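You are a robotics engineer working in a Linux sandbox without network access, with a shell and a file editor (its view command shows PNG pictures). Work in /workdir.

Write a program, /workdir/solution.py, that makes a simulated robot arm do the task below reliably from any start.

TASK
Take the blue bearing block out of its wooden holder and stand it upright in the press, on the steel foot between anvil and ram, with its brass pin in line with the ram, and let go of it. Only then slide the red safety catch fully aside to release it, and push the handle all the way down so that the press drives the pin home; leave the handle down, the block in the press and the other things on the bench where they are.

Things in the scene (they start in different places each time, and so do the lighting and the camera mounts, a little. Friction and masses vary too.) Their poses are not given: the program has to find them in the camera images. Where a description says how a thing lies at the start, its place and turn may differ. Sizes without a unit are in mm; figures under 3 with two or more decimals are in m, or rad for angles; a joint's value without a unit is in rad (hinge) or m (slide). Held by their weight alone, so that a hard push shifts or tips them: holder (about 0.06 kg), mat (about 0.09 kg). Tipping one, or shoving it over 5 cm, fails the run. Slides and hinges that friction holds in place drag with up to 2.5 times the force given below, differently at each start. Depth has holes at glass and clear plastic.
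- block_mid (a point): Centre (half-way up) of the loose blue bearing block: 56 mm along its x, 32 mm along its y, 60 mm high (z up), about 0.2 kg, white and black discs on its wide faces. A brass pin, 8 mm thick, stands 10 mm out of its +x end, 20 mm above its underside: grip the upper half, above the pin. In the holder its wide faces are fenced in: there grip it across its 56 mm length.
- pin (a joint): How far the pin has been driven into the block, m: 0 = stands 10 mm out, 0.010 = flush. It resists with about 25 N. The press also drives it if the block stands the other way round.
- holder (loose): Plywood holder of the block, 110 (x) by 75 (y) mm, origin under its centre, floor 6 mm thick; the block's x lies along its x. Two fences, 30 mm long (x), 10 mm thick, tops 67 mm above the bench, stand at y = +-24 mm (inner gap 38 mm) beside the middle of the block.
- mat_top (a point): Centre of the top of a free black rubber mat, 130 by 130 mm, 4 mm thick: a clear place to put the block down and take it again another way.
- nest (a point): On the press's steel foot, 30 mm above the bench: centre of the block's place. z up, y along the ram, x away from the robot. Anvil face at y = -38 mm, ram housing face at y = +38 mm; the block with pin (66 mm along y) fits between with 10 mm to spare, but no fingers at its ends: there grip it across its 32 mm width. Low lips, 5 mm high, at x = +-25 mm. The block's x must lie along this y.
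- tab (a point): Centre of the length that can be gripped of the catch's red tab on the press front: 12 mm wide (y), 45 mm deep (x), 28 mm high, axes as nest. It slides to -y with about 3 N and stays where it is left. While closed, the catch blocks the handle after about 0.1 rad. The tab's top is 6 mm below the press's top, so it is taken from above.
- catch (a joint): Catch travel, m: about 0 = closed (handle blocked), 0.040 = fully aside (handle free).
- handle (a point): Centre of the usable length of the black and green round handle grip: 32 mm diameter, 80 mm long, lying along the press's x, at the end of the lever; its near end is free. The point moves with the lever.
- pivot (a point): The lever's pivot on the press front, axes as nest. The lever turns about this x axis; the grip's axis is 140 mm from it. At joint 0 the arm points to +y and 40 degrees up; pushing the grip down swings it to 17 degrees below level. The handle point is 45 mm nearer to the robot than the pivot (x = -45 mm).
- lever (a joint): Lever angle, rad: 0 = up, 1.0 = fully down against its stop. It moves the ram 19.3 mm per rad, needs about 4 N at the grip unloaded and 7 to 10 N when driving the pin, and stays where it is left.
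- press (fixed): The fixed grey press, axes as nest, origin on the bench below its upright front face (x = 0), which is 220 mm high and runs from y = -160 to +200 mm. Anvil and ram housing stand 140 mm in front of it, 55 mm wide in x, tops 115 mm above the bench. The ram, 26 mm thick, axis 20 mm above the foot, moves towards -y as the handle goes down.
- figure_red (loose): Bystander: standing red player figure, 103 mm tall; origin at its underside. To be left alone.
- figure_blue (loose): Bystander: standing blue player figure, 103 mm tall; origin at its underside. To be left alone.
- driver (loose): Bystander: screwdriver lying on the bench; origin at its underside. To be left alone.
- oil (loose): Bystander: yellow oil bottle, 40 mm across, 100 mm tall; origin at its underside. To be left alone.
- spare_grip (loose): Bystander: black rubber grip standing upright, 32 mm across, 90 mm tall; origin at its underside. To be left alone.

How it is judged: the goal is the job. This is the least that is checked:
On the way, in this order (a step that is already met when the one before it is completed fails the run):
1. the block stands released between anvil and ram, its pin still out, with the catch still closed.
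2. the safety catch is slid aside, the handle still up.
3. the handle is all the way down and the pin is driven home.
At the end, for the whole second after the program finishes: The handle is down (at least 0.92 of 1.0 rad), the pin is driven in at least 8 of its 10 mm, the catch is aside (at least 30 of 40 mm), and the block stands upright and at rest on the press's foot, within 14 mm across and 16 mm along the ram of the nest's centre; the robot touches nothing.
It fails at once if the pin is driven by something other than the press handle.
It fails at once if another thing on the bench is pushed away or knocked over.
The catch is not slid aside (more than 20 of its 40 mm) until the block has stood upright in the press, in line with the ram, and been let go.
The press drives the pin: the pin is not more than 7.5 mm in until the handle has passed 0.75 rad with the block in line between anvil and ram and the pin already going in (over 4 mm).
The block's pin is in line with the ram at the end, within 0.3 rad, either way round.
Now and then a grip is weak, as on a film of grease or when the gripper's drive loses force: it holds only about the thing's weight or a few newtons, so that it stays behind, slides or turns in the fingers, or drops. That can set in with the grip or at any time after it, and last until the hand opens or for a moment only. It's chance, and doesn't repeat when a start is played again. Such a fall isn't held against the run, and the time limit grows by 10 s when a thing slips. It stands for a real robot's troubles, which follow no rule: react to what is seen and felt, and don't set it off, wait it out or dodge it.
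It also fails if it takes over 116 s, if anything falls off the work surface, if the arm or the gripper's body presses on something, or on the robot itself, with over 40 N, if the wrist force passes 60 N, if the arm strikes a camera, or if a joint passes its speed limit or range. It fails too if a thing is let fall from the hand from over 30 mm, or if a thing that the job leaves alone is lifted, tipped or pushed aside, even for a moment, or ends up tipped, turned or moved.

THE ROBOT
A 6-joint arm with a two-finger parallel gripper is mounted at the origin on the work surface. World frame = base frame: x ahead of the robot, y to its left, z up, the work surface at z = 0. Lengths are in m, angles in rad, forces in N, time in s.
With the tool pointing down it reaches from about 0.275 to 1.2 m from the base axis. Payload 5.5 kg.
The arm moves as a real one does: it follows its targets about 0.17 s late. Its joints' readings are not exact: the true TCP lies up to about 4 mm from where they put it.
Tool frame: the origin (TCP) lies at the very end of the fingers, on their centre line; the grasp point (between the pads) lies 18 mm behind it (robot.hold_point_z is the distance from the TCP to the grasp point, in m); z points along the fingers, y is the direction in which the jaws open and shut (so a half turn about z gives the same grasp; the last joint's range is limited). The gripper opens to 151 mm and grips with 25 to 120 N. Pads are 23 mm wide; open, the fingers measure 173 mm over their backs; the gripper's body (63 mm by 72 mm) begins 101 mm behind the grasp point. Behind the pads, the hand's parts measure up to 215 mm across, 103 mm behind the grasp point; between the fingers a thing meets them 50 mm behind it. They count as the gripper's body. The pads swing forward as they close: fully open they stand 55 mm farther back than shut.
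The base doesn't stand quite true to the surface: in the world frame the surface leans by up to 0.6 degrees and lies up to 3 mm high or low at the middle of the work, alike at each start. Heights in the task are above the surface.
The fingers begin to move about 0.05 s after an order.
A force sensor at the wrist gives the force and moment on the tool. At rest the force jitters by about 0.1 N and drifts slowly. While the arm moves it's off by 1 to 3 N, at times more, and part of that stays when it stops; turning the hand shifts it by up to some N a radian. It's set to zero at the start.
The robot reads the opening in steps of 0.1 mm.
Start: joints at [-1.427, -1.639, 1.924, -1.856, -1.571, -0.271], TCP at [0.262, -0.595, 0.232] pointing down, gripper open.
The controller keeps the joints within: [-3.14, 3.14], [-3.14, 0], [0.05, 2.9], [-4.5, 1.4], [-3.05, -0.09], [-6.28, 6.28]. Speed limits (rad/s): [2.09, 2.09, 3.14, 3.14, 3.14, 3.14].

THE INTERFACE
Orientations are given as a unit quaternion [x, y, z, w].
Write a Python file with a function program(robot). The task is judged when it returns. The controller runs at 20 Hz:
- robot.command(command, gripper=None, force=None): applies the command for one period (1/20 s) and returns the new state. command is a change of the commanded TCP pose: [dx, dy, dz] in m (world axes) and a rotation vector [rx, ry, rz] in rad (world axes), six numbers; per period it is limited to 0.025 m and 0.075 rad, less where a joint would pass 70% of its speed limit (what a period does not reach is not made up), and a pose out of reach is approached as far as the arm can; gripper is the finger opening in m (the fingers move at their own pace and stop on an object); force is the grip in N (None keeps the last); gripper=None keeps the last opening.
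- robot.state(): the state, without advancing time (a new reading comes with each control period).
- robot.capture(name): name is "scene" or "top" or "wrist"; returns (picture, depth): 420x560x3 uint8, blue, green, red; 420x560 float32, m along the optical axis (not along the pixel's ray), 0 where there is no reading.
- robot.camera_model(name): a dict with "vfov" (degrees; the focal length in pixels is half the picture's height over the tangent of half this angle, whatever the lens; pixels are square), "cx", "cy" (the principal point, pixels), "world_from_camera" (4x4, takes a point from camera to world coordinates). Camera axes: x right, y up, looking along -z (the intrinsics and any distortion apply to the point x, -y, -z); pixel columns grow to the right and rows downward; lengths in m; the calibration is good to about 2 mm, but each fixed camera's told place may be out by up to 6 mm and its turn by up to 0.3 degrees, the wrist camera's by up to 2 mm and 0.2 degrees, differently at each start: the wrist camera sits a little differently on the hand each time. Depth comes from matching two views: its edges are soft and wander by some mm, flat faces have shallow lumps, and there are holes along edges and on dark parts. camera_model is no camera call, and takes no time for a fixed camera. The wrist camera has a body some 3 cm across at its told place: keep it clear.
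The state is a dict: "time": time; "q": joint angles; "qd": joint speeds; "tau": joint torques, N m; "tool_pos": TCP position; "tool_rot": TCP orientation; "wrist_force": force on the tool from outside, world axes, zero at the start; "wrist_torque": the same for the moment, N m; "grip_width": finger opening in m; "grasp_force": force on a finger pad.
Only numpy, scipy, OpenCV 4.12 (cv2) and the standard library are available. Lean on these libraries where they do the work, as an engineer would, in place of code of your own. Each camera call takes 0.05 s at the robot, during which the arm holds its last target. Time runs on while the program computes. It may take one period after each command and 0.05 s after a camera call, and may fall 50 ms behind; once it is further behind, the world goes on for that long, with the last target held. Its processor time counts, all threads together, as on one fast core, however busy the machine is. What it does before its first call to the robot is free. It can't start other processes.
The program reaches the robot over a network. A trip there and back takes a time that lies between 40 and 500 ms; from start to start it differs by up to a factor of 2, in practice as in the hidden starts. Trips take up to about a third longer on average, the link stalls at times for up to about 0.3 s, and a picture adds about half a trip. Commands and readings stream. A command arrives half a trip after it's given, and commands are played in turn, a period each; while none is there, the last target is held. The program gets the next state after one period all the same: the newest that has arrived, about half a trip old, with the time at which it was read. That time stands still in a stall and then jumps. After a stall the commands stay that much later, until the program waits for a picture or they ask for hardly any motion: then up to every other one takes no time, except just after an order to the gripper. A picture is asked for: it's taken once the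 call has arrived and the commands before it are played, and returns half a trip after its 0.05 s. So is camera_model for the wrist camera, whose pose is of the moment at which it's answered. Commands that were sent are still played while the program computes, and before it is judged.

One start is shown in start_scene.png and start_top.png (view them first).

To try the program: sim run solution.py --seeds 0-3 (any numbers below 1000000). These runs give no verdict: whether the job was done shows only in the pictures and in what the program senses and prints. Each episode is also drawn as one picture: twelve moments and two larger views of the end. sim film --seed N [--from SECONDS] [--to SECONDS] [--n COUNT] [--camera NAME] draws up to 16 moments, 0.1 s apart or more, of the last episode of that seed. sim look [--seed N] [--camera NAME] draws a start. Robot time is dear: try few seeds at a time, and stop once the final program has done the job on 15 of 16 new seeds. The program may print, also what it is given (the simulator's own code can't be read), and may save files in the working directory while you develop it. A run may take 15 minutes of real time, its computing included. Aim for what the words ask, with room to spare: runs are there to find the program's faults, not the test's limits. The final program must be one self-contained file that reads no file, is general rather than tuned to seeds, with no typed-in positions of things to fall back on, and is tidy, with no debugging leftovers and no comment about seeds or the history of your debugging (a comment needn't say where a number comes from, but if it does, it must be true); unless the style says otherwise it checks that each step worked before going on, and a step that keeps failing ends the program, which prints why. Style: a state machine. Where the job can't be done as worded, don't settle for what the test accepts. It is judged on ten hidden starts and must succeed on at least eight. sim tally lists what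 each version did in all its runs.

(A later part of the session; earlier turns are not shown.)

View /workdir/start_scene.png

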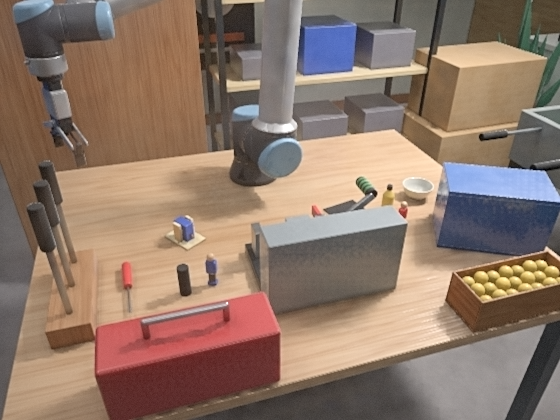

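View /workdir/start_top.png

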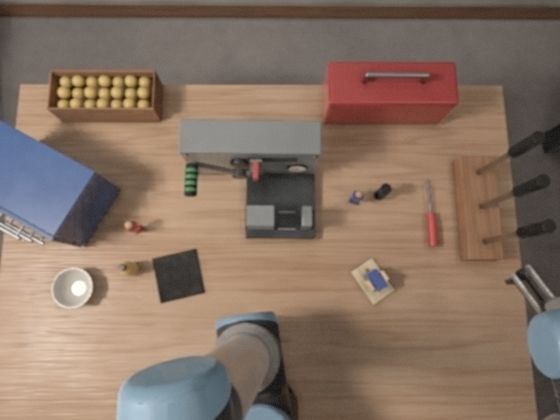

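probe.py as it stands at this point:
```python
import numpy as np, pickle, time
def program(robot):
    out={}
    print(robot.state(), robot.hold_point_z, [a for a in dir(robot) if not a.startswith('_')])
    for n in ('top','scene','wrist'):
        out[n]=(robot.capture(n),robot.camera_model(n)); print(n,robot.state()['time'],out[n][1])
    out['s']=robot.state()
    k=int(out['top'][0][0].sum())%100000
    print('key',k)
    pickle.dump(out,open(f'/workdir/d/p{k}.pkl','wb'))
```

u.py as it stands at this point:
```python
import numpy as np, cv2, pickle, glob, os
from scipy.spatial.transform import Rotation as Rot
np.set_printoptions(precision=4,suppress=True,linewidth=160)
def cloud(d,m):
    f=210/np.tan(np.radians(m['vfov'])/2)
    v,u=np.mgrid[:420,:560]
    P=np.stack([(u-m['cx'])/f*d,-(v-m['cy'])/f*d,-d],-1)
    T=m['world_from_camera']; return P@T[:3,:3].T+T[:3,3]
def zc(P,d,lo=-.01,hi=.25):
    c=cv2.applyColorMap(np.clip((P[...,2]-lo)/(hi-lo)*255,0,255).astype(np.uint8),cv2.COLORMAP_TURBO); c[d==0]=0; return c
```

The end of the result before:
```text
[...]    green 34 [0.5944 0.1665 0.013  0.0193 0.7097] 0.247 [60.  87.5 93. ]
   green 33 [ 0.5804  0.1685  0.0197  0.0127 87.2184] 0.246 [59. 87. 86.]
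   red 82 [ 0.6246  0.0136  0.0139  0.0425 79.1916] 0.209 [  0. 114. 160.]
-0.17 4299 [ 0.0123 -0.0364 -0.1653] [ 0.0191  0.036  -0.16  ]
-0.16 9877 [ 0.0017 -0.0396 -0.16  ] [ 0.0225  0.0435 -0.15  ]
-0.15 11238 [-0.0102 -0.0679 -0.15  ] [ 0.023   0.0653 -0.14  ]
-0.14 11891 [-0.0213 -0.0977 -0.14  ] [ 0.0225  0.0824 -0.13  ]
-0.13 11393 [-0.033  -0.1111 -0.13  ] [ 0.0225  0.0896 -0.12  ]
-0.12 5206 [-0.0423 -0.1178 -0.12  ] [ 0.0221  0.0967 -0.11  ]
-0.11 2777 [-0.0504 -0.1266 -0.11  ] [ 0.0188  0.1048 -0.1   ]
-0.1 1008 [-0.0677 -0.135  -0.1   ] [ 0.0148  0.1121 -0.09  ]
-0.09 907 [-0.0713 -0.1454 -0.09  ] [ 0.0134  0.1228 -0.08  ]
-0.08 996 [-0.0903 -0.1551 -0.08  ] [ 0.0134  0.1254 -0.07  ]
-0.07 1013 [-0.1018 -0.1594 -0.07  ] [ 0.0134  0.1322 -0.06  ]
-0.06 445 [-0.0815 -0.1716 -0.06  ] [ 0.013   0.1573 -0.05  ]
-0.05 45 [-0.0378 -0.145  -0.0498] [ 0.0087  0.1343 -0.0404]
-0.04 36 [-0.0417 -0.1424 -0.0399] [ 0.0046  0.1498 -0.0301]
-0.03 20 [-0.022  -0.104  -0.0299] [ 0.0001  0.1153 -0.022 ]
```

```bash
cd /workdir; cat > probe.py <<'E'
import numpy as np, pickle, cv2
from scipy.spatial.transform import Rotation as Rot
from scipy import ndimage as ni
np.set_printoptions(precision=4,suppress=True,linewidth=160)
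def cloud(d,m):
    f=210/np.tan(np.radians(m['vfov'])/2)
    v,u=np.mgrid[:420,:560]
    P=np.stack([(u-m['cx'])/f*d,-(v-m['cy'])/f*d,-d],-1)
    T=m['world_from_camera']; return P@T[:3,:3].T+T[:3,3]
def down(y): return Rot.from_euler('z',y)*Rot.from_euler('x',np.pi)
def program(robot):
    s=robot.state(); C=[s['tool_pos'].copy(),Rot.from_quat(s['tool_rot'])]; out={}; log=[]
    def cmd(c,**k):
        s=robot.command(c,**k); log.append((C[0].copy(),s)); return s
    def move(p,R,v=.3,w=1.):
        p=np.array(p);d=p-C[0];r=(R*C[1].inv()).as_rotvec()
        n=int(max(np.linalg.norm(d)/v,np.linalg.norm(r)/w,.3)*1.57*20)+1
        for k in np.diff((1-np.cos(np.linspace(0,np.pi,n+1)))/2):
            C[0]=C[0]+d*k;cmd(np.r_[d*k,r*k])
        C[1]=R
    def wait(t,**k):
        for i in range(int(t*20)): s=cmd(np.zeros(6),**k)
        return s
    def snap(n):
        s=wait(.5);out[n]=(robot.capture('wrist'),robot.camera_model('wrist'),robot.state());print(n,s['time'],s['tool_pos']-C[0],s['wrist_force'],s['grip_width'],s['grasp_force'],s['q']);return out[n]
    b=np.array([.4482,-.2466]);y=-np.pi/2+.3
    move([*b,.13],down(y));(I,d),m,_=snap('b1')
    P=cloud(d,m);H=cv2.cvtColor(I,cv2.COLOR_BGR2HSV)
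    M=(abs(H[...,0]-115.)<15)&(H[...,1]>80)&(abs(P[...,2]-.066)<.008)&(np.linalg.norm(P[...,:2]-b,axis=-1)<.05)
    r=cv2.minAreaRect(P[M][:,:2].astype('f4'));print(r);b=np.array(r[0]);a=np.radians(r[2])+(0 if r[1][0]<r[1][1] else np.pi/2);y+=(a-y+np.pi/2)%np.pi-np.pi/2
    top=np.median(P[M][:,2]);print(top)
    wait(.5,gripper=.09);snap('b2')
    move([*b,top-.033],down(y),.1);wait(1,gripper=0.,force=50);snap('g')
    move([*b,.13],down(y),.1);snap('lift')
    move([.39,-.1,.13],down(-2.2));move([.4457,.1039,.13],down(-np.pi));snap('mat')
    move([.4457,.1039,.04],down(-np.pi),.1);f0=wait(.6)['wrist_force']
    for i in range(100):
        C[0]=C[0]+[0,0,-.0002];s=cmd([0,0,-.0002,0,0,0]);f=s['wrist_force']-f0
        if f[2]>1:print(s['time'],C[0][2],s['tool_pos'][2],f)
        if f[2]>4:break
    for i in range(10): s=wait(.05);print(s['time'],C[0][2],s['tool_pos'][2],s['wrist_force']-f0)
    wait(1,gripper=.09);move([.4457,.1039,.12],down(-np.pi),.15);move([.4457,.1039,.12],down(-np.pi/2));snap('m2')
    a=-.107;Rz=Rot.from_euler('z',a);o=np.array([.7602,-.0122,0])+Rz.apply([-.046,-.02,0])
    move([.4457,.1039,.2],down(-np.pi/2));wait(.1,gripper=.06)
    move(o+Rz.apply([-.14,0,.2]),down(a-np.pi/2));move(o+Rz.apply([-.14,0.02,.14]),down(a-np.pi/2));snap('nest')
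    move(o+Rz.apply([-.14,0,.28]),down(a-np.pi/2));move(o+Rz.apply([-.08,0.04,.28]),down(a-np.pi));wait(1,gripper=.15);snap('press')
    move(o+Rz.apply([-.04,0.08,.30]),down(a-np.pi));snap('press2');wait(1.5,gripper=.02);snap('press3')
    pickle.dump((out,log),open('/workdir/d/w0.pkl','wb'))
E
sim run probe.py --seeds 0; python3 -c "
from u import *
o,l=pickle.load(open('d/w0.pkl','rb'))
I=[v[0][0] for v in o.values()]+[zc(cloud(o[k][0][1],o[k][1]),o[k][0][1]) for k in ('lift','nest')]
cv2.imwrite('m.png',np.vstack([np.hstack(I[i:i+3]) for i in (0,3,6,9)]))"
```

View /workdir/m.png

```text
seed 0: stopped at 19.89 s: the force at the wrist passed 60 N (19.89 s)
  peaks (forces smoothed over 0.04 s; joint_speed as a share of its limit): {'wrist_N': 60.22, 'joint_speed': 0.48}
  printed:
    b1 2.5083 [-0.0004 -0.0007  0.0002] [-0.1394 -0.0737 -0.5357] 0.150763 0.0 [-0.8516 -1.8266  2.2683 -2.0124 -1.5708  0.4188]
    ((0.44506117701530457, -0.24814091622829437), (0.05297074466943741, 0.029253950342535973), 17.548765182495117)
    0.06840764723564391
    b2 4.1667 [ 0. -0.  0.] [ 0.0032  0.0531 -0.0934] 0.089987 0.0 [-0.85   -1.8265  2.2686 -2.0129 -1.5708  0.4208]
    g 7.7917 [ 0.0003 -0.0004  0.0005] [-1.624   1.9095  9.426 ] 0.054676999999999996 54.512709975242615 [-0.8571 -1.7194  2.3829 -2.2353 -1.5709  0.4075]
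    lift 10.3917 [-0.0001  0.0001 -0.0004] [ 0.1159  0.0636 -2.5698] 0.054676999999999996 53.45109522342682 [-0.8571 -1.8303  2.2719 -2.0122 -1.5708  0.4075]
    mat 14.4833 [-0.0004 -0.0007 -0.0002] [ 0.6934 -1.6254 -2.1794] 0.054676999999999996 53.46957564353943 [-0.1627 -1.9431  2.3431 -1.9703 -1.5708  2.9754]
    19.4083 0.03100000000000007 0.032715106625169486 [-4.8039  0.9711 10.0457]
    19.45 0.03100000000000007 0.03270638675502323 [-7.4415  1.5849 15.4753]
    19.5 0.03100000000000007 0.032644222052136004 [-10.3557   2.0417  21.7114]
    19.5417 0.03100000000000007 0.032583612526939004 [-12.9434   2.292   27.1126]
    19.6083 0.03100000000000007 0.032578519054345154 [-17.1226   3.2069  35.5165]
    19.6333 0.03100000000000007 0.032545734066462946 [-18.8333   3.4577  39.0287]
    19.675 0.03100000000000007 0.03251766916780097 [-21.6909   3.5685  44.308 ]
    19.725 0.03100000000000007 0.032463365463488755 [-25.0416   3.9506  51.0871]
seed 0 drawn, picture: /workdir/pics/film_7_0.png
1 run
Traceback (most recent call last):
  File "<string>", line 3, in <module>
    o,l=pickle.load(open('d/w0.pkl','rb'))
                    ~~~~^^^^^^^^^^^^^^^^^
FileNotFoundError: [Errno 2] No such file or directory: 'd/w0.pkl'
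```

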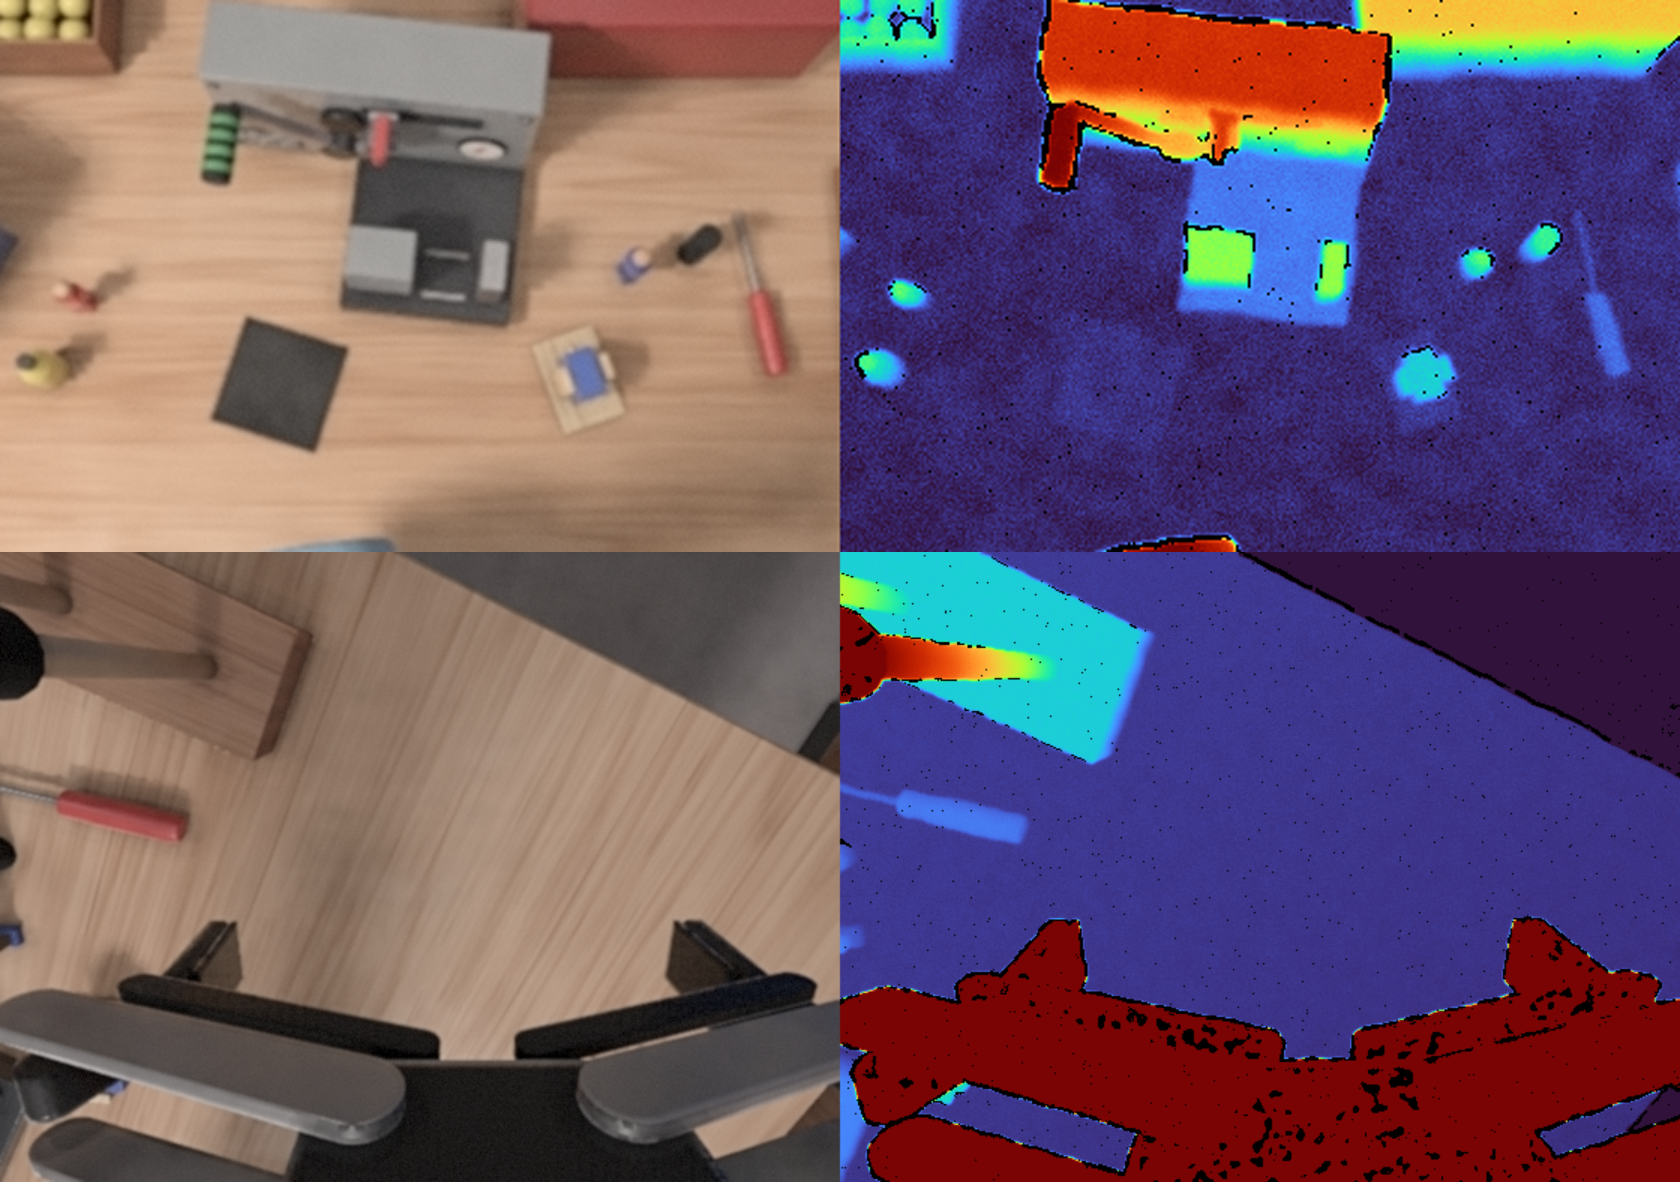

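```bash
cd /workdir; python3 - <<'E'
s=open('probe.py').read()
s=s.replace("s['q']);return","s['q']);pickle.dump(out[n],open(f'/workdir/d/w_{n}.pkl','wb'));return")
s=s.replace("-.0002","-.000125").replace("if f[2]>4:break","if f[2]>1.5:break\n    dz=s['tool_pos'][2]+.0007-C[0][2];C[0]=C[0]+[0,0,dz];cmd([0,0,dz,0,0,0])").replace(".1039,.04]",".1039,.037]")
open('probe.py','w').write(s)
E
sim run probe.py --seeds 0; python3 -c "
from u import *
o,l=pickle.load(open('d/w0.pkl','rb'))
I=[v[0][0] for v in o.values()]+[zc(cloud(o[k][0][1],o[k][1]),o[k][0][1]) for k in ('lift','nest')]
cv2.imwrite('m.png',np.vstack([np.hstack(I[i:i+3]) for i in (0,3,6,9)]))"
```

View /workdir/m.png

```text
seed 0: ran (39.72 s, 0.05 s of it while the program computed)
  peaks (forces smoothed over 0.04 s; joint_speed as a share of its limit): {'wrist_N': 25.37, 'joint_speed': 0.48}
  printed:
    b1 2.5083 [-0.0004 -0.0007  0.0002] [-0.1394 -0.0737 -0.5357] 0.150763 0.0 [-0.8516 -1.8266  2.2683 -2.0124 -1.5708  0.4188]
    ((0.44506117701530457, -0.24814091622829437), (0.05297074466943741, 0.029253950342535973), 17.548765182495117)
    0.06840764723564391
    b2 4.1667 [ 0. -0.  0.] [ 0.0032  0.0531 -0.0934] 0.089987 0.0 [-0.85   -1.8265  2.2686 -2.0129 -1.5708  0.4208]
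    g 7.7917 [ 0.0003 -0.0004  0.0005] [-1.624   1.9095  9.426 ] 0.054676999999999996 54.512709975242615 [-0.8571 -1.7194  2.3829 -2.2353 -1.5709  0.4075]
    lift 10.3917 [-0.0001  0.0001 -0.0004] [ 0.1159  0.0636 -2.5698] 0.054676999999999996 53.45109522342682 [-0.8571 -1.8303  2.2719 -2.0122 -1.5708  0.4075]
    mat 14.4833 [-0.0004 -0.0007 -0.0002] [ 0.6934 -1.6254 -2.1794] 0.054676999999999996 53.46957564353943 [-0.1627 -1.9431  2.3431 -1.9703 -1.5708  2.9754]
    19.2583 0.031875000000000035 0.032838264190836255 [-1.0963  0.3386  2.5197]
    19.3333 0.033538264190836255 0.032764215971496896 [-3.7824  0.8185  7.8173]
    19.4083 0.033538264190836255 0.03269005541179208 [-6.4786  1.3511 13.5561]
    19.45 0.033538264190836255 0.03270020895509877 [-8.1182  1.6967 16.8873]
    19.5 0.033538264190836255 0.03265584462494556 [-9.8854  1.9543 20.6992]
    19.5417 0.033538264190836255 0.03260826186640055 [-11.4392   2.1015  24.0579]
    19.6083 0.033538264190836255 0.03269139798182206 [-10.7871   2.2886  21.2953]
    19.6333 0.033538264190836255 0.032738776342365564 [-7.6211  1.7042 13.7501]
    19.675 0.033538264190836255 0.032841826243746236 [-0.9894  0.3164  1.7409]
    19.725 0.033538264190836255 0.0329678065526926 [-0.0706  0.1063 -0.0544]
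    19.8083 0.033538264190836255 0.0332024530104637 [ 0.1817  0.0377 -0.1986]
    m2 24.7333 [ 0. -0.  0.] [-0.2473 -0.1204  0.0209] 0.089987 0.0 [-0.161  -1.9333  2.3563 -1.9938 -1.5709  1.419 ]
    nest 27.8417 [-0.0004 -0.0031  0.0091] [-0.1591  0.3395 -0.4504] 0.060027 0.0 [-0.2995 -1.7194  2.1499 -2.0009 -1.5708  1.3783]
    press 33.4083 [ 0. -0.  0.] [ 0.6903 -1.9786 -0.0136] 0.150014 0.0 [-0.2434 -1.6803  1.8751 -1.7656 -1.5708  3.0053]
    press2 34.9833 [-0.0015 -0.0013 -0.0007] [ 0.8048 -2.0017 -0.4263] 0.150014 0.0 [-0.1769 -1.6098  1.776  -1.737  -1.5708  3.0717]
    press3 37.6333 [ 0. -0.  0.] [ 0.7752 -2.0332  0.0402] 0.020009 0.0 [-0.1745 -1.6071  1.7722 -1.7358 -1.5708  3.0742]
seed 0 drawn, picture: /workdir/pics/film_8_0.png
1 run
```

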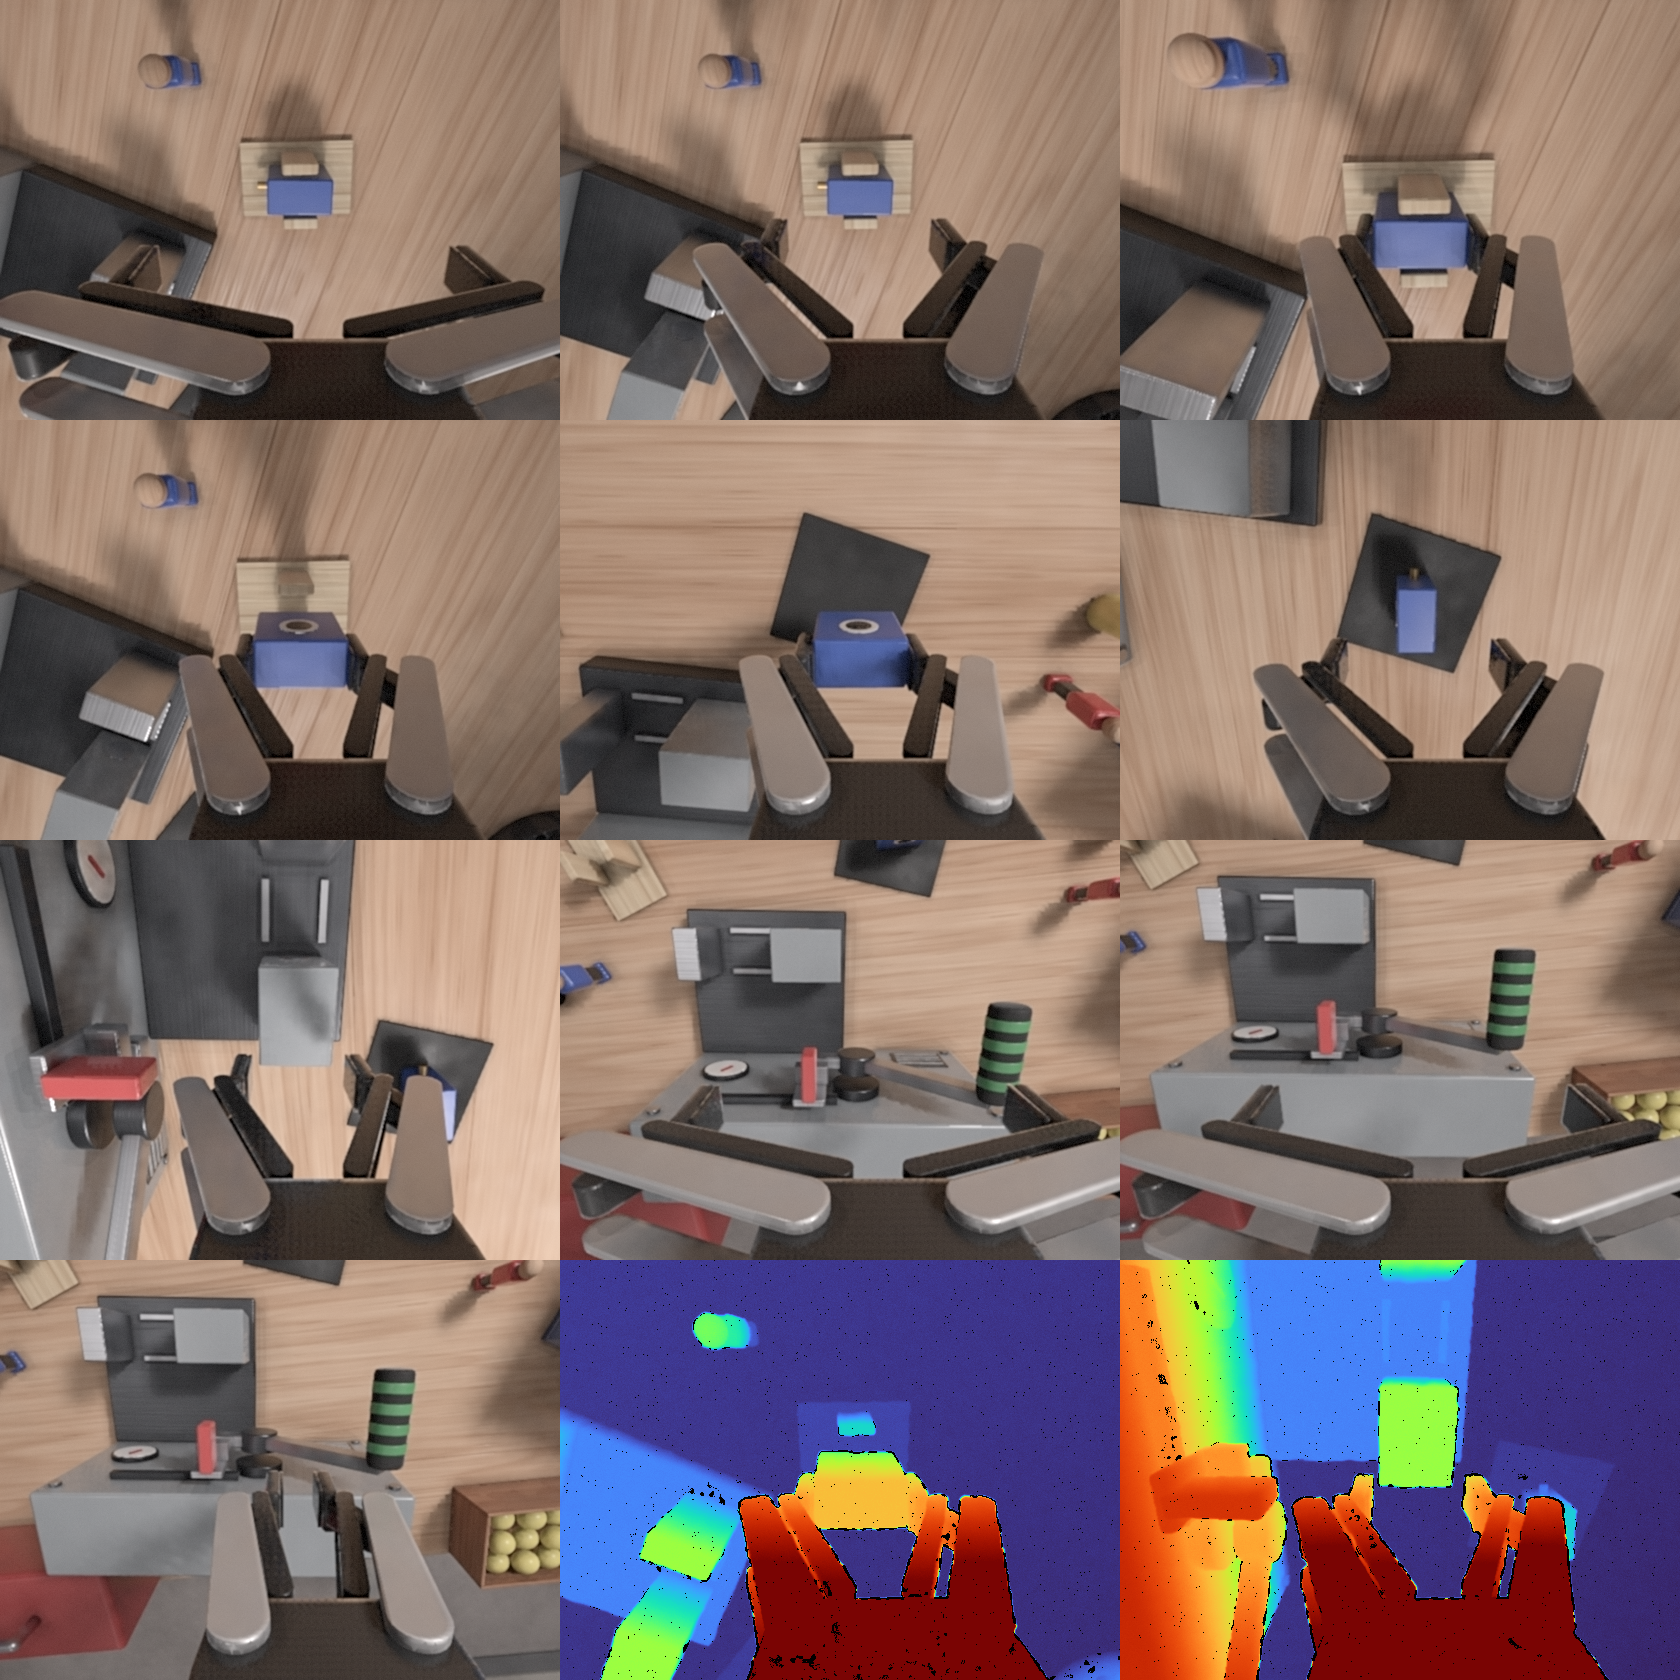

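```bash
cd /workdir; cat > t2.py <<'E'
from u import *
o,l=pickle.load(open('d/w0.pkl','rb'))
a=-.107;Rz=Rot.from_euler('z',a);org=np.array([.7602,-.0122,0])+Rz.apply([-.046,-.02,0])
def ortho(Q,C,ax,lo,hi,sc,sg):
    i,j,k=ax;W=int((hi[0]-lo[0])*sc);Hh=int((hi[1]-lo[1])*sc);im=np.zeros((Hh,W,3),'u1')
    od=np.argsort(sg*Q[:,k]);Q=Q[od];C=C[od];u=((Q[:,i]-lo[0])*sc).astype(int);v=((hi[1]-Q[:,j])*sc).astype(int);m=(u>=0)&(u<W-1)&(v>=0)&(v<Hh-1)
    for du,dv in((1,1),(0,1),(1,0),(0,0)): im[v[m]+dv,u[m]+du]=C[m]
    for t in np.arange(-.3,.3,.02):
        x=int((t-lo[0])*sc);y=int((hi[1]-t)*sc)
        if 0<=x<W: im[::4,x]=(0,255,255);cv2.putText(im,f'{t*1e3:.0f}',(x,12),0,.35,(0,255,255))
        if 0<=y<Hh: im[y,::4]=(0,255,255);cv2.putText(im,f'{t*1e3:.0f}',(0,y),0,.35,(0,255,255))
    return im
def get(ks,tool=False):
    Q=[];C=[]
    for k in ks:
        (I,d),m,s=o[k];P=cloud(d,m);g=cv2.dilate(d,np.ones((3,3)))-cv2.erode(d,np.ones((3,3)));ok=(d>0)&(g<.012)
        Q.append((P[ok]-s['tool_pos'])@Rot.from_quat(s['tool_rot']).as_matrix() if tool else Rz.inv().apply(P[ok]-org));C.append(I[ok])
    return np.vstack(Q),np.vstack(C)
Q,C=get(['press','press2','nest'])
A=ortho(Q,C,(1,0,2),(-.2,-.2),(.22,.1),2000,1);m=Q[:,0]<.01
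B=ortho(Q[m],C[m],(1,2,0),(-.2,-.01),(.22,.29),2000,-1)
r=[ortho(*get([k],1),(1,2,0),(-.105,-.17),(.105,.04),2000,1) for k in('press2','b2','lift','press3')]
Q2,C2=get(['press','press2','nest']);m=Q2[:,1]>-.03
r2=[ortho(Q2[m],C2[m],(0,2,1),(-.19,.08),(.02,.29),2000,-1)]+[ortho(*get([k],1),(0,2,1),(-.105,-.17),(.105,.04),2000,1) for k in('b2','lift','press3')]
rows=[np.hstack([A[:598],B[:598]]),np.hstack(r),np.hstack([x[:418] for x in r2])];w=min(x.shape[1] for x in rows)
cv2.imwrite('m.png',np.vstack([x[:,:w] for x in rows]))
for k in o:
    (I,d),m,s=o[k];P=cloud(d,m);q=P[(d>0)&(abs(P[...,2])<.012)]
    for i in range(3):
        A=np.c_[q[:,:2]-[.5,0],np.ones(len(q))];c=np.linalg.lstsq(A,q[:,2],rcond=None)[0];e=q[:,2]-A@c;q=q[abs(e)<2*e.std()]
    R=Rot.from_quat(s['tool_rot']).as_matrix();print(k,c,e.std(),R.T@(m['world_from_camera'][:3,3]-s['tool_pos']))
E
python3 t2.py
```

View /workdir/m.png

View /workdir/pics/film_8_0.png

```text
b1 [ 0.0061 -0.0037  0.0018] 0.0006879298471331807 [ 0.0866 -0.0144 -0.223 ]
b2 [ 0.0062 -0.0037  0.0018] 0.0006847386927065347 [ 0.0866 -0.0144 -0.223 ]
g [ 0.006  -0.0036  0.0016] 0.0006152194312248235 [ 0.0865 -0.0144 -0.223 ]
lift [ 0.0061 -0.0036  0.0019] 0.0006933351274209923 [ 0.0866 -0.0144 -0.223 ]
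mat [ 0.0053 -0.01    0.0023] 0.0007156169915784857 [ 0.0866 -0.0144 -0.2229]
m2 [ 0.008  -0.0051  0.002 ] 0.0006894306003366482 [ 0.0866 -0.0144 -0.2229]
nest [ 0.0082 -0.0056  0.001 ] 0.0007066388689232099 [ 0.0865 -0.0144 -0.223 ]
press [ 0.0043 -0.0101  0.0018] 0.0009044957766517844 [ 0.0865 -0.0144 -0.223 ]
press2 [ 0.0047 -0.0101  0.002 ] 0.0008917312314751639 [ 0.0865 -0.0144 -0.223 ]
press3 [ 0.0049 -0.0101  0.0019] 0.000895433930055423 [ 0.0866 -0.0144 -0.223 ]
```

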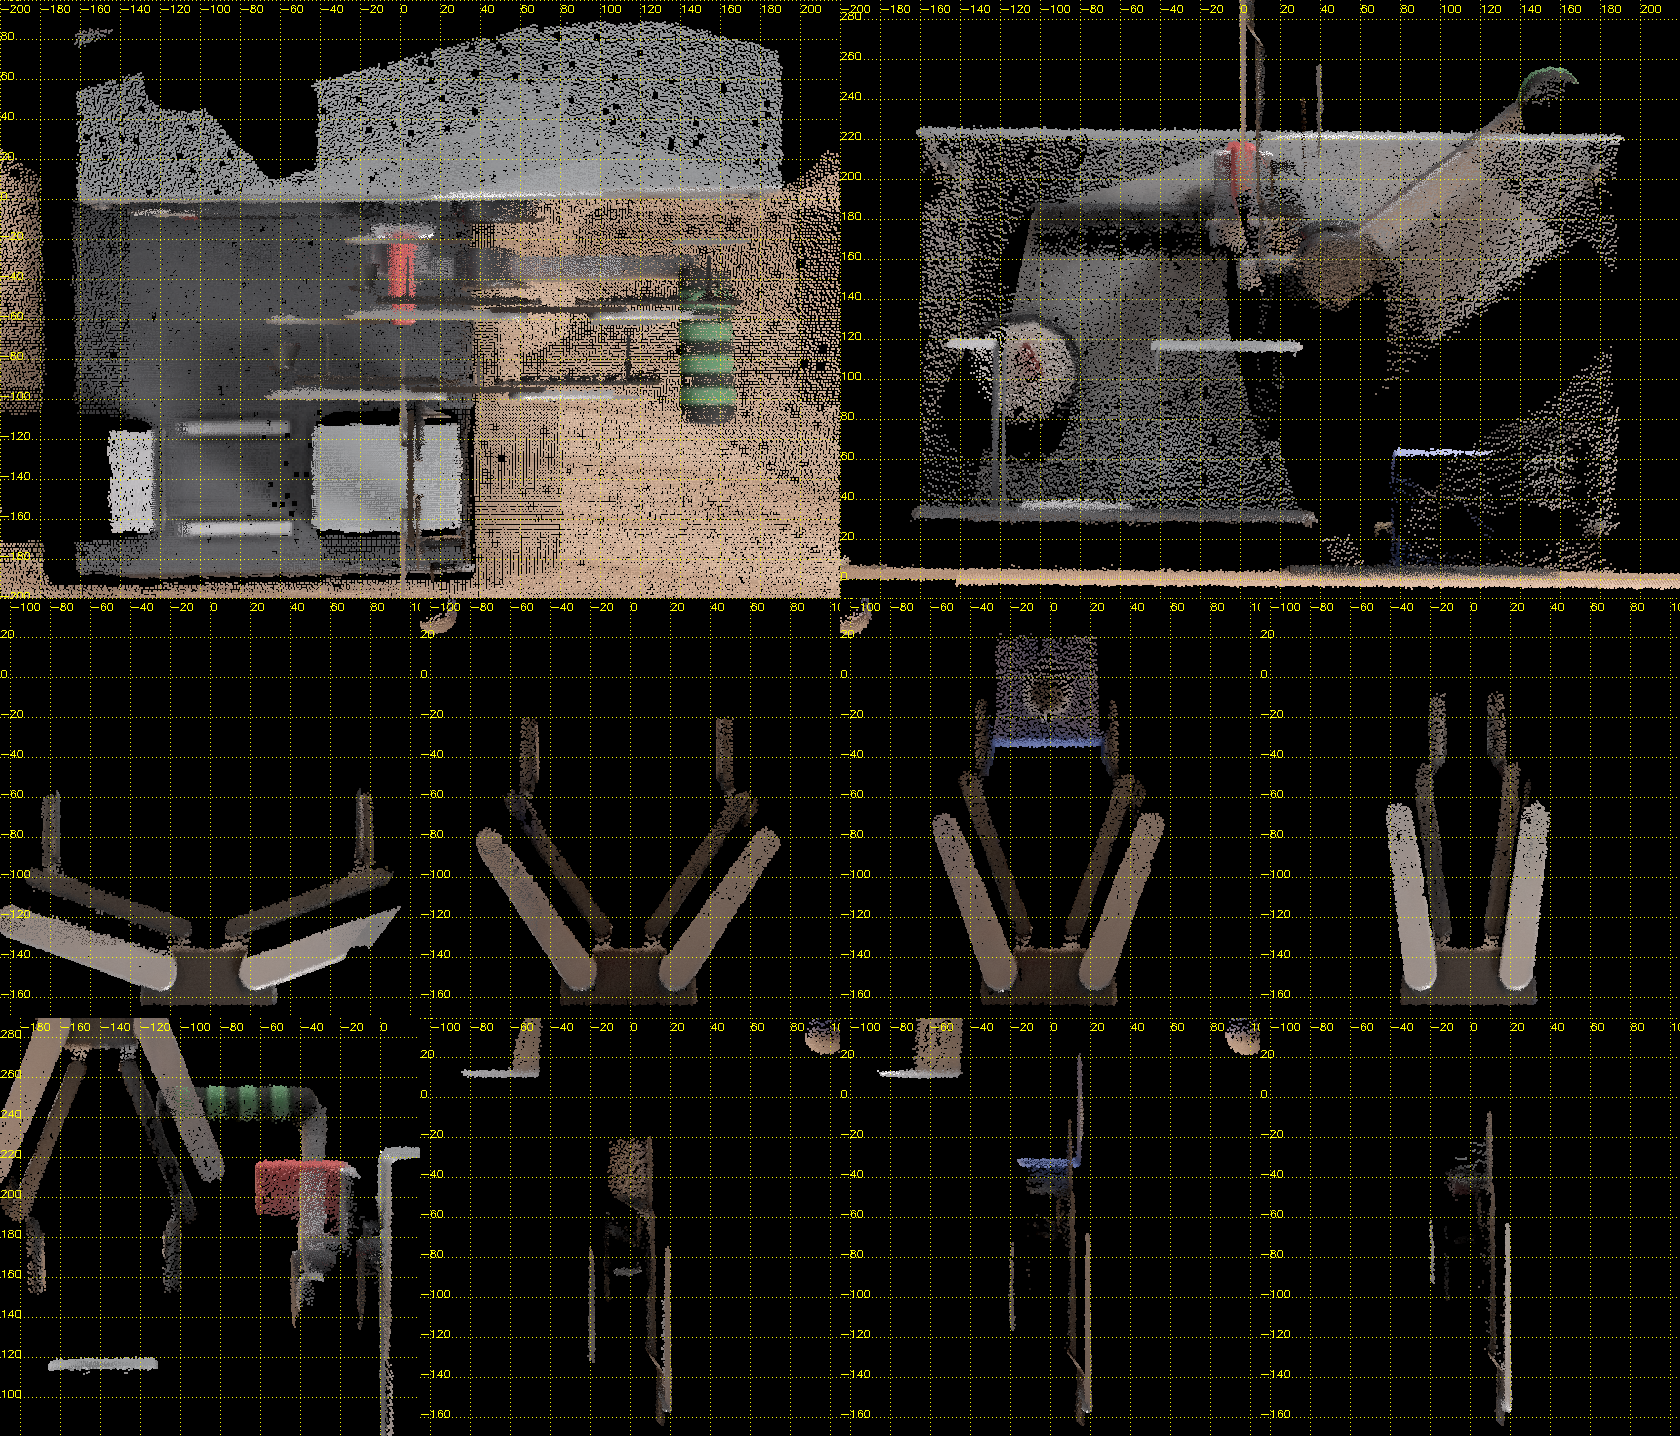

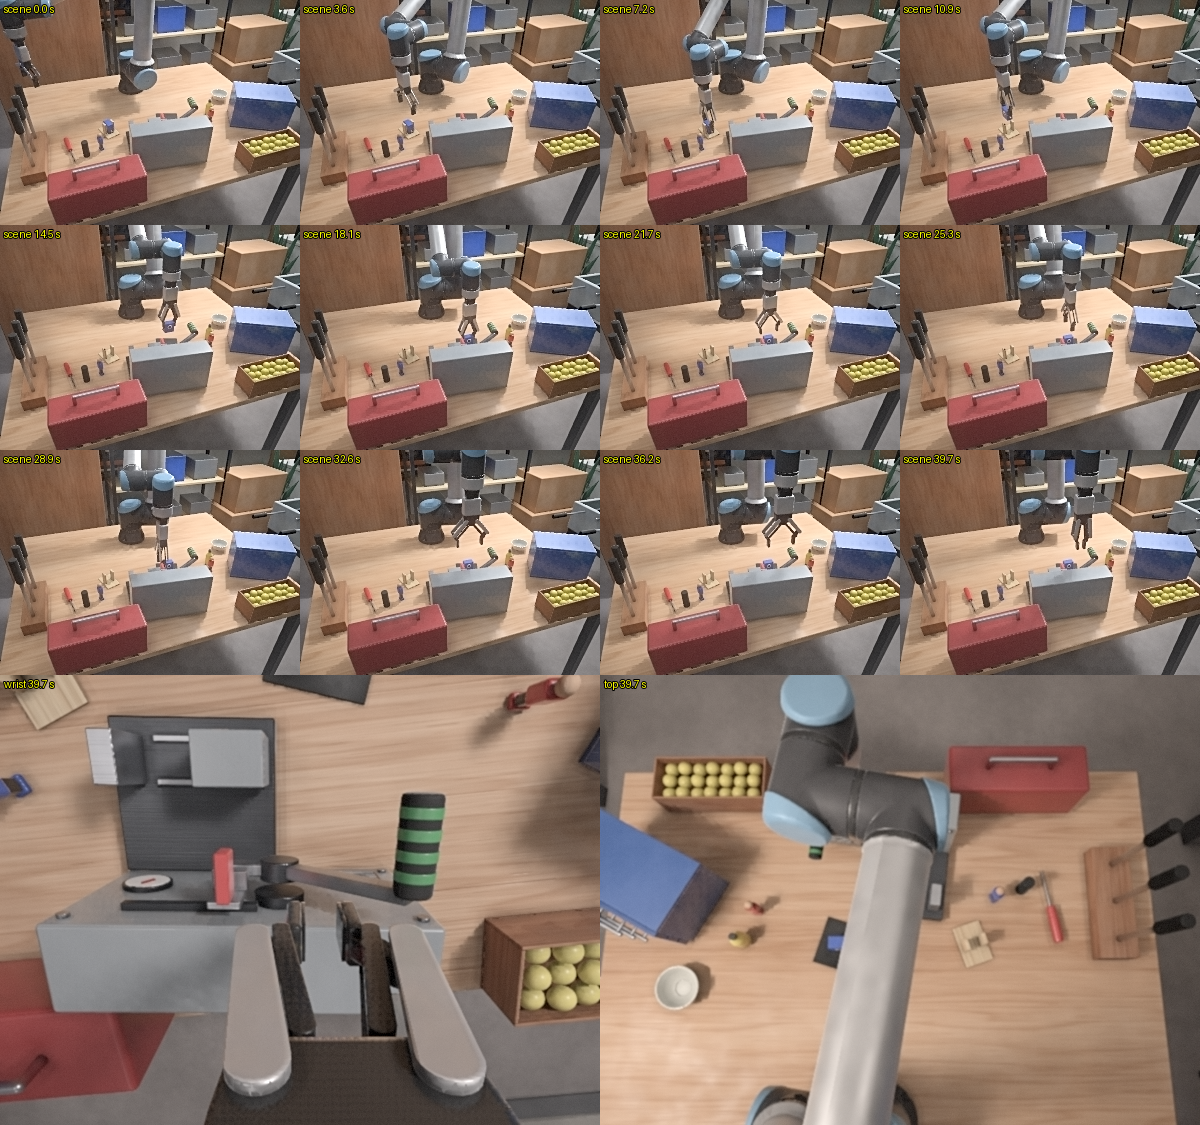

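```bash
cd /workdir; python3 -c "
from u import *
o,l=pickle.load(open('d/w0.pkl','rb'))
r=[]
for k,(u,v) in dict(b1=(295,190),lift=(300,225),m2=(295,190)).items():
    (I,d),m,s=o[k];H=cv2.cvtColor(I,cv2.COLOR_BGR2HSV);f=I.astype(float);b=(f[...,0]-np.maximum(f[...,2],f[...,1]))/(f[...,0]+10)
    r.append(np.hstack([cv2.resize(x[v-55:v+55,u-55:u+55],None,fx=4,fy=4,interpolation=0) for x in (I,cv2.applyColorMap(H[...,1],cv2.COLORMAP_TURBO),I*(b<.14)[...,None].astype('u1'),zc(cloud(d,m),d,*((.08,.18) if k=='lift' else (0,.08))))]))
    if k=='b1':print(H[186,254:270].T)
    if k=='m2':print(H[146:162,294].T)
cv2.imwrite('m.png',np.vstack(r))
for c,s in l[95:135]:print(s['time'],s['grip_width'],round(s['grasp_force'],1),s['wrist_force'],s['tool_pos']-c)
"
```

View /workdir/m.png

```text
[[ 16  16  17  17  17  17  17  17  17  17  16  14   4 133 118 115]
 [ 63  68  73  73  73  74  77  78  78  73  64  48  24  26  67  87]
 [170 168 172 192 214 230 232 231 226 226 224 214 183 135 125 149]]
[[ 15  16  17  17  17  17  17  17  17  17  17  16  14  10 171 146]
 [ 66 104  88  75  79  80  86  83  83  83  80  80  64  41  27  28]
 [ 31  32  58  88 103 109 107 108 104 102  93  80  80  74  66  64]]
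5.9417 0.089987 0.0 [1.0505 0.1527 0.5585] [0.0013 0.0004 0.0353]
6.0 0.089987 0.0 [1.0697 0.7997 0.693 ] [0.0012 0.0004 0.0328]
6.05 0.089987 0.0 [0.1243 0.1307 0.1373] [0.0011 0.0004 0.0308]
6.1083 0.089987 0.0 [0.2478 0.368  0.1153] [0.001  0.0003 0.0276]
6.1417 0.089987 0.0 [-0.615   0.3015 -0.1826] [0.0009 0.0004 0.0263]
6.1917 0.089987 0.0 [-0.145  -0.5865  0.1206] [0.0008 0.0004 0.0236]
6.225 0.089987 0.0 [-0.635  -1.0022  0.2025] [0.0007 0.0003 0.0219]
6.3 0.089987 0.0 [-0.7925 -0.8001 -0.0191] [0.0006 0.0002 0.0167]
6.3417 0.089987 0.0 [-0.382  -0.1925  0.1462] [0.0005 0.0002 0.0139]
6.3917 0.089987 0.0 [ 0.0069 -0.1566 -0.384 ] [0.0004 0.0001 0.0108]
6.4417 0.089987 0.0 [-0.354   0.1455 -0.7888] [0.0003 0.0001 0.0081]
6.5 0.089987 0.0 [-0.8179 -0.1303 -0.5968] [0.0002 0.0001 0.0054]
6.55 0.089987 0.0 [-0.684  -0.5361 -0.5611] [0.0001 0.0001 0.0035]
6.6083 0.089452 0.0 [-0.124   0.0161 -0.4913] [0.     0.0001 0.002 ]
6.6583 0.08239 0.0 [ 0.6146  0.1892 -0.4777] [-0.      0.0001  0.0012]
6.7083 0.074365 0.0 [ 0.3666  0.2722 -0.2564] [-0.      0.0001  0.0007]
6.7417 0.06901499999999999 0.0 [ 0.0845  0.2118 -0.3015] [-0.      0.      0.0005]
6.8 0.059706 0.0 [-0.0917  0.1996 -0.1975] [0.     0.     0.0002]
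6.85 0.054676999999999996 53.5 [ 2.561  -1.4863  1.322 ] [ 0.0003 -0.0004  0.0006]
6.9 0.054676999999999996 54.4 [-1.0891  1.0691  8.1287] [ 0.0003 -0.0004  0.0005]
6.9583 0.054676999999999996 54.5 [-1.3918  1.6007  8.8189] [ 0.0003 -0.0004  0.0005]
7.0 0.054676999999999996 54.5 [-1.5233  1.8904  9.1699] [ 0.0003 -0.0004  0.0005]
7.0583 0.054676999999999996 54.5 [-1.5583  1.8526  9.331 ] [ 0.0003 -0.0004  0.0005]
7.1083 0.054676999999999996 54.5 [-1.7166  1.9315  9.3776] [ 0.0003 -0.0004  0.0005]
7.15 0.054676999999999996 54.5 [-1.7187  1.8445  9.3747] [ 0.0003 -0.0004  0.0005]
7.1917 0.054676999999999996 54.5 [-1.6025  1.8776  9.5621] [ 0.0003 -0.0004  0.0005]
7.2417 0.054676999999999996 54.5 [-1.6039  1.9326  9.509 ] [ 0.0003 -0.0004  0.0005]
7.3083 0.054676999999999996 54.5 [-1.5954  1.8868  9.4573] [ 0.0003 -0.0004  0.0005]
7.35 0.054676999999999996 54.5 [-1.6116  2.0703  9.6319] [ 0.0004 -0.0004  0.0005]
7.4 0.054676999999999996 54.5 [-1.6811  1.8496  9.5927] [ 0.0004 -0.0004  0.0005]
7.45 0.054676999999999996 54.5 [-1.6009  1.8479  9.6152] [ 0.0003 -0.0004  0.0005]
7.4583 0.054676999999999996 54.5 [-1.7775  1.9052  9.6264] [ 0.0004 -0.0004  0.0005]
7.5083 0.054676999999999996 54.5 [-1.75    1.9904  9.47  ] [ 0.0004 -0.0004  0.0005]
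7.5667 0.054676999999999996 54.5 [-1.6701  1.8701  9.5959] [ 0.0004 -0.0005  0.0005]
7.65 0.054676999999999996 54.5 [-1.6676  1.8544  9.6302] [ 0.0003 -0.0005  0.0005]
7.6917 0.054676999999999996 54.5 [-1.5151  2.0016  9.5336] [ 0.0004 -0.0004  0.0005]
7.7417 0.054676999999999996 54.5 [-1.6677  1.9017  9.5673] [ 0.0004 -0.0004  0.0005]
7.7917 0.054676999999999996 54.5 [-1.624   1.9095  9.426 ] [ 0.0003 -0.0004  0.0005]
8.4083 0.054676999999999996 54.5 [-1.71    1.8317  9.5501] [ 0.0004 -0.0005  0.0003]
8.4833 0.054676999999999996 54.5 [-1.6276  1.8838  9.5536] [ 0.0004 -0.0005 -0.0005]
```

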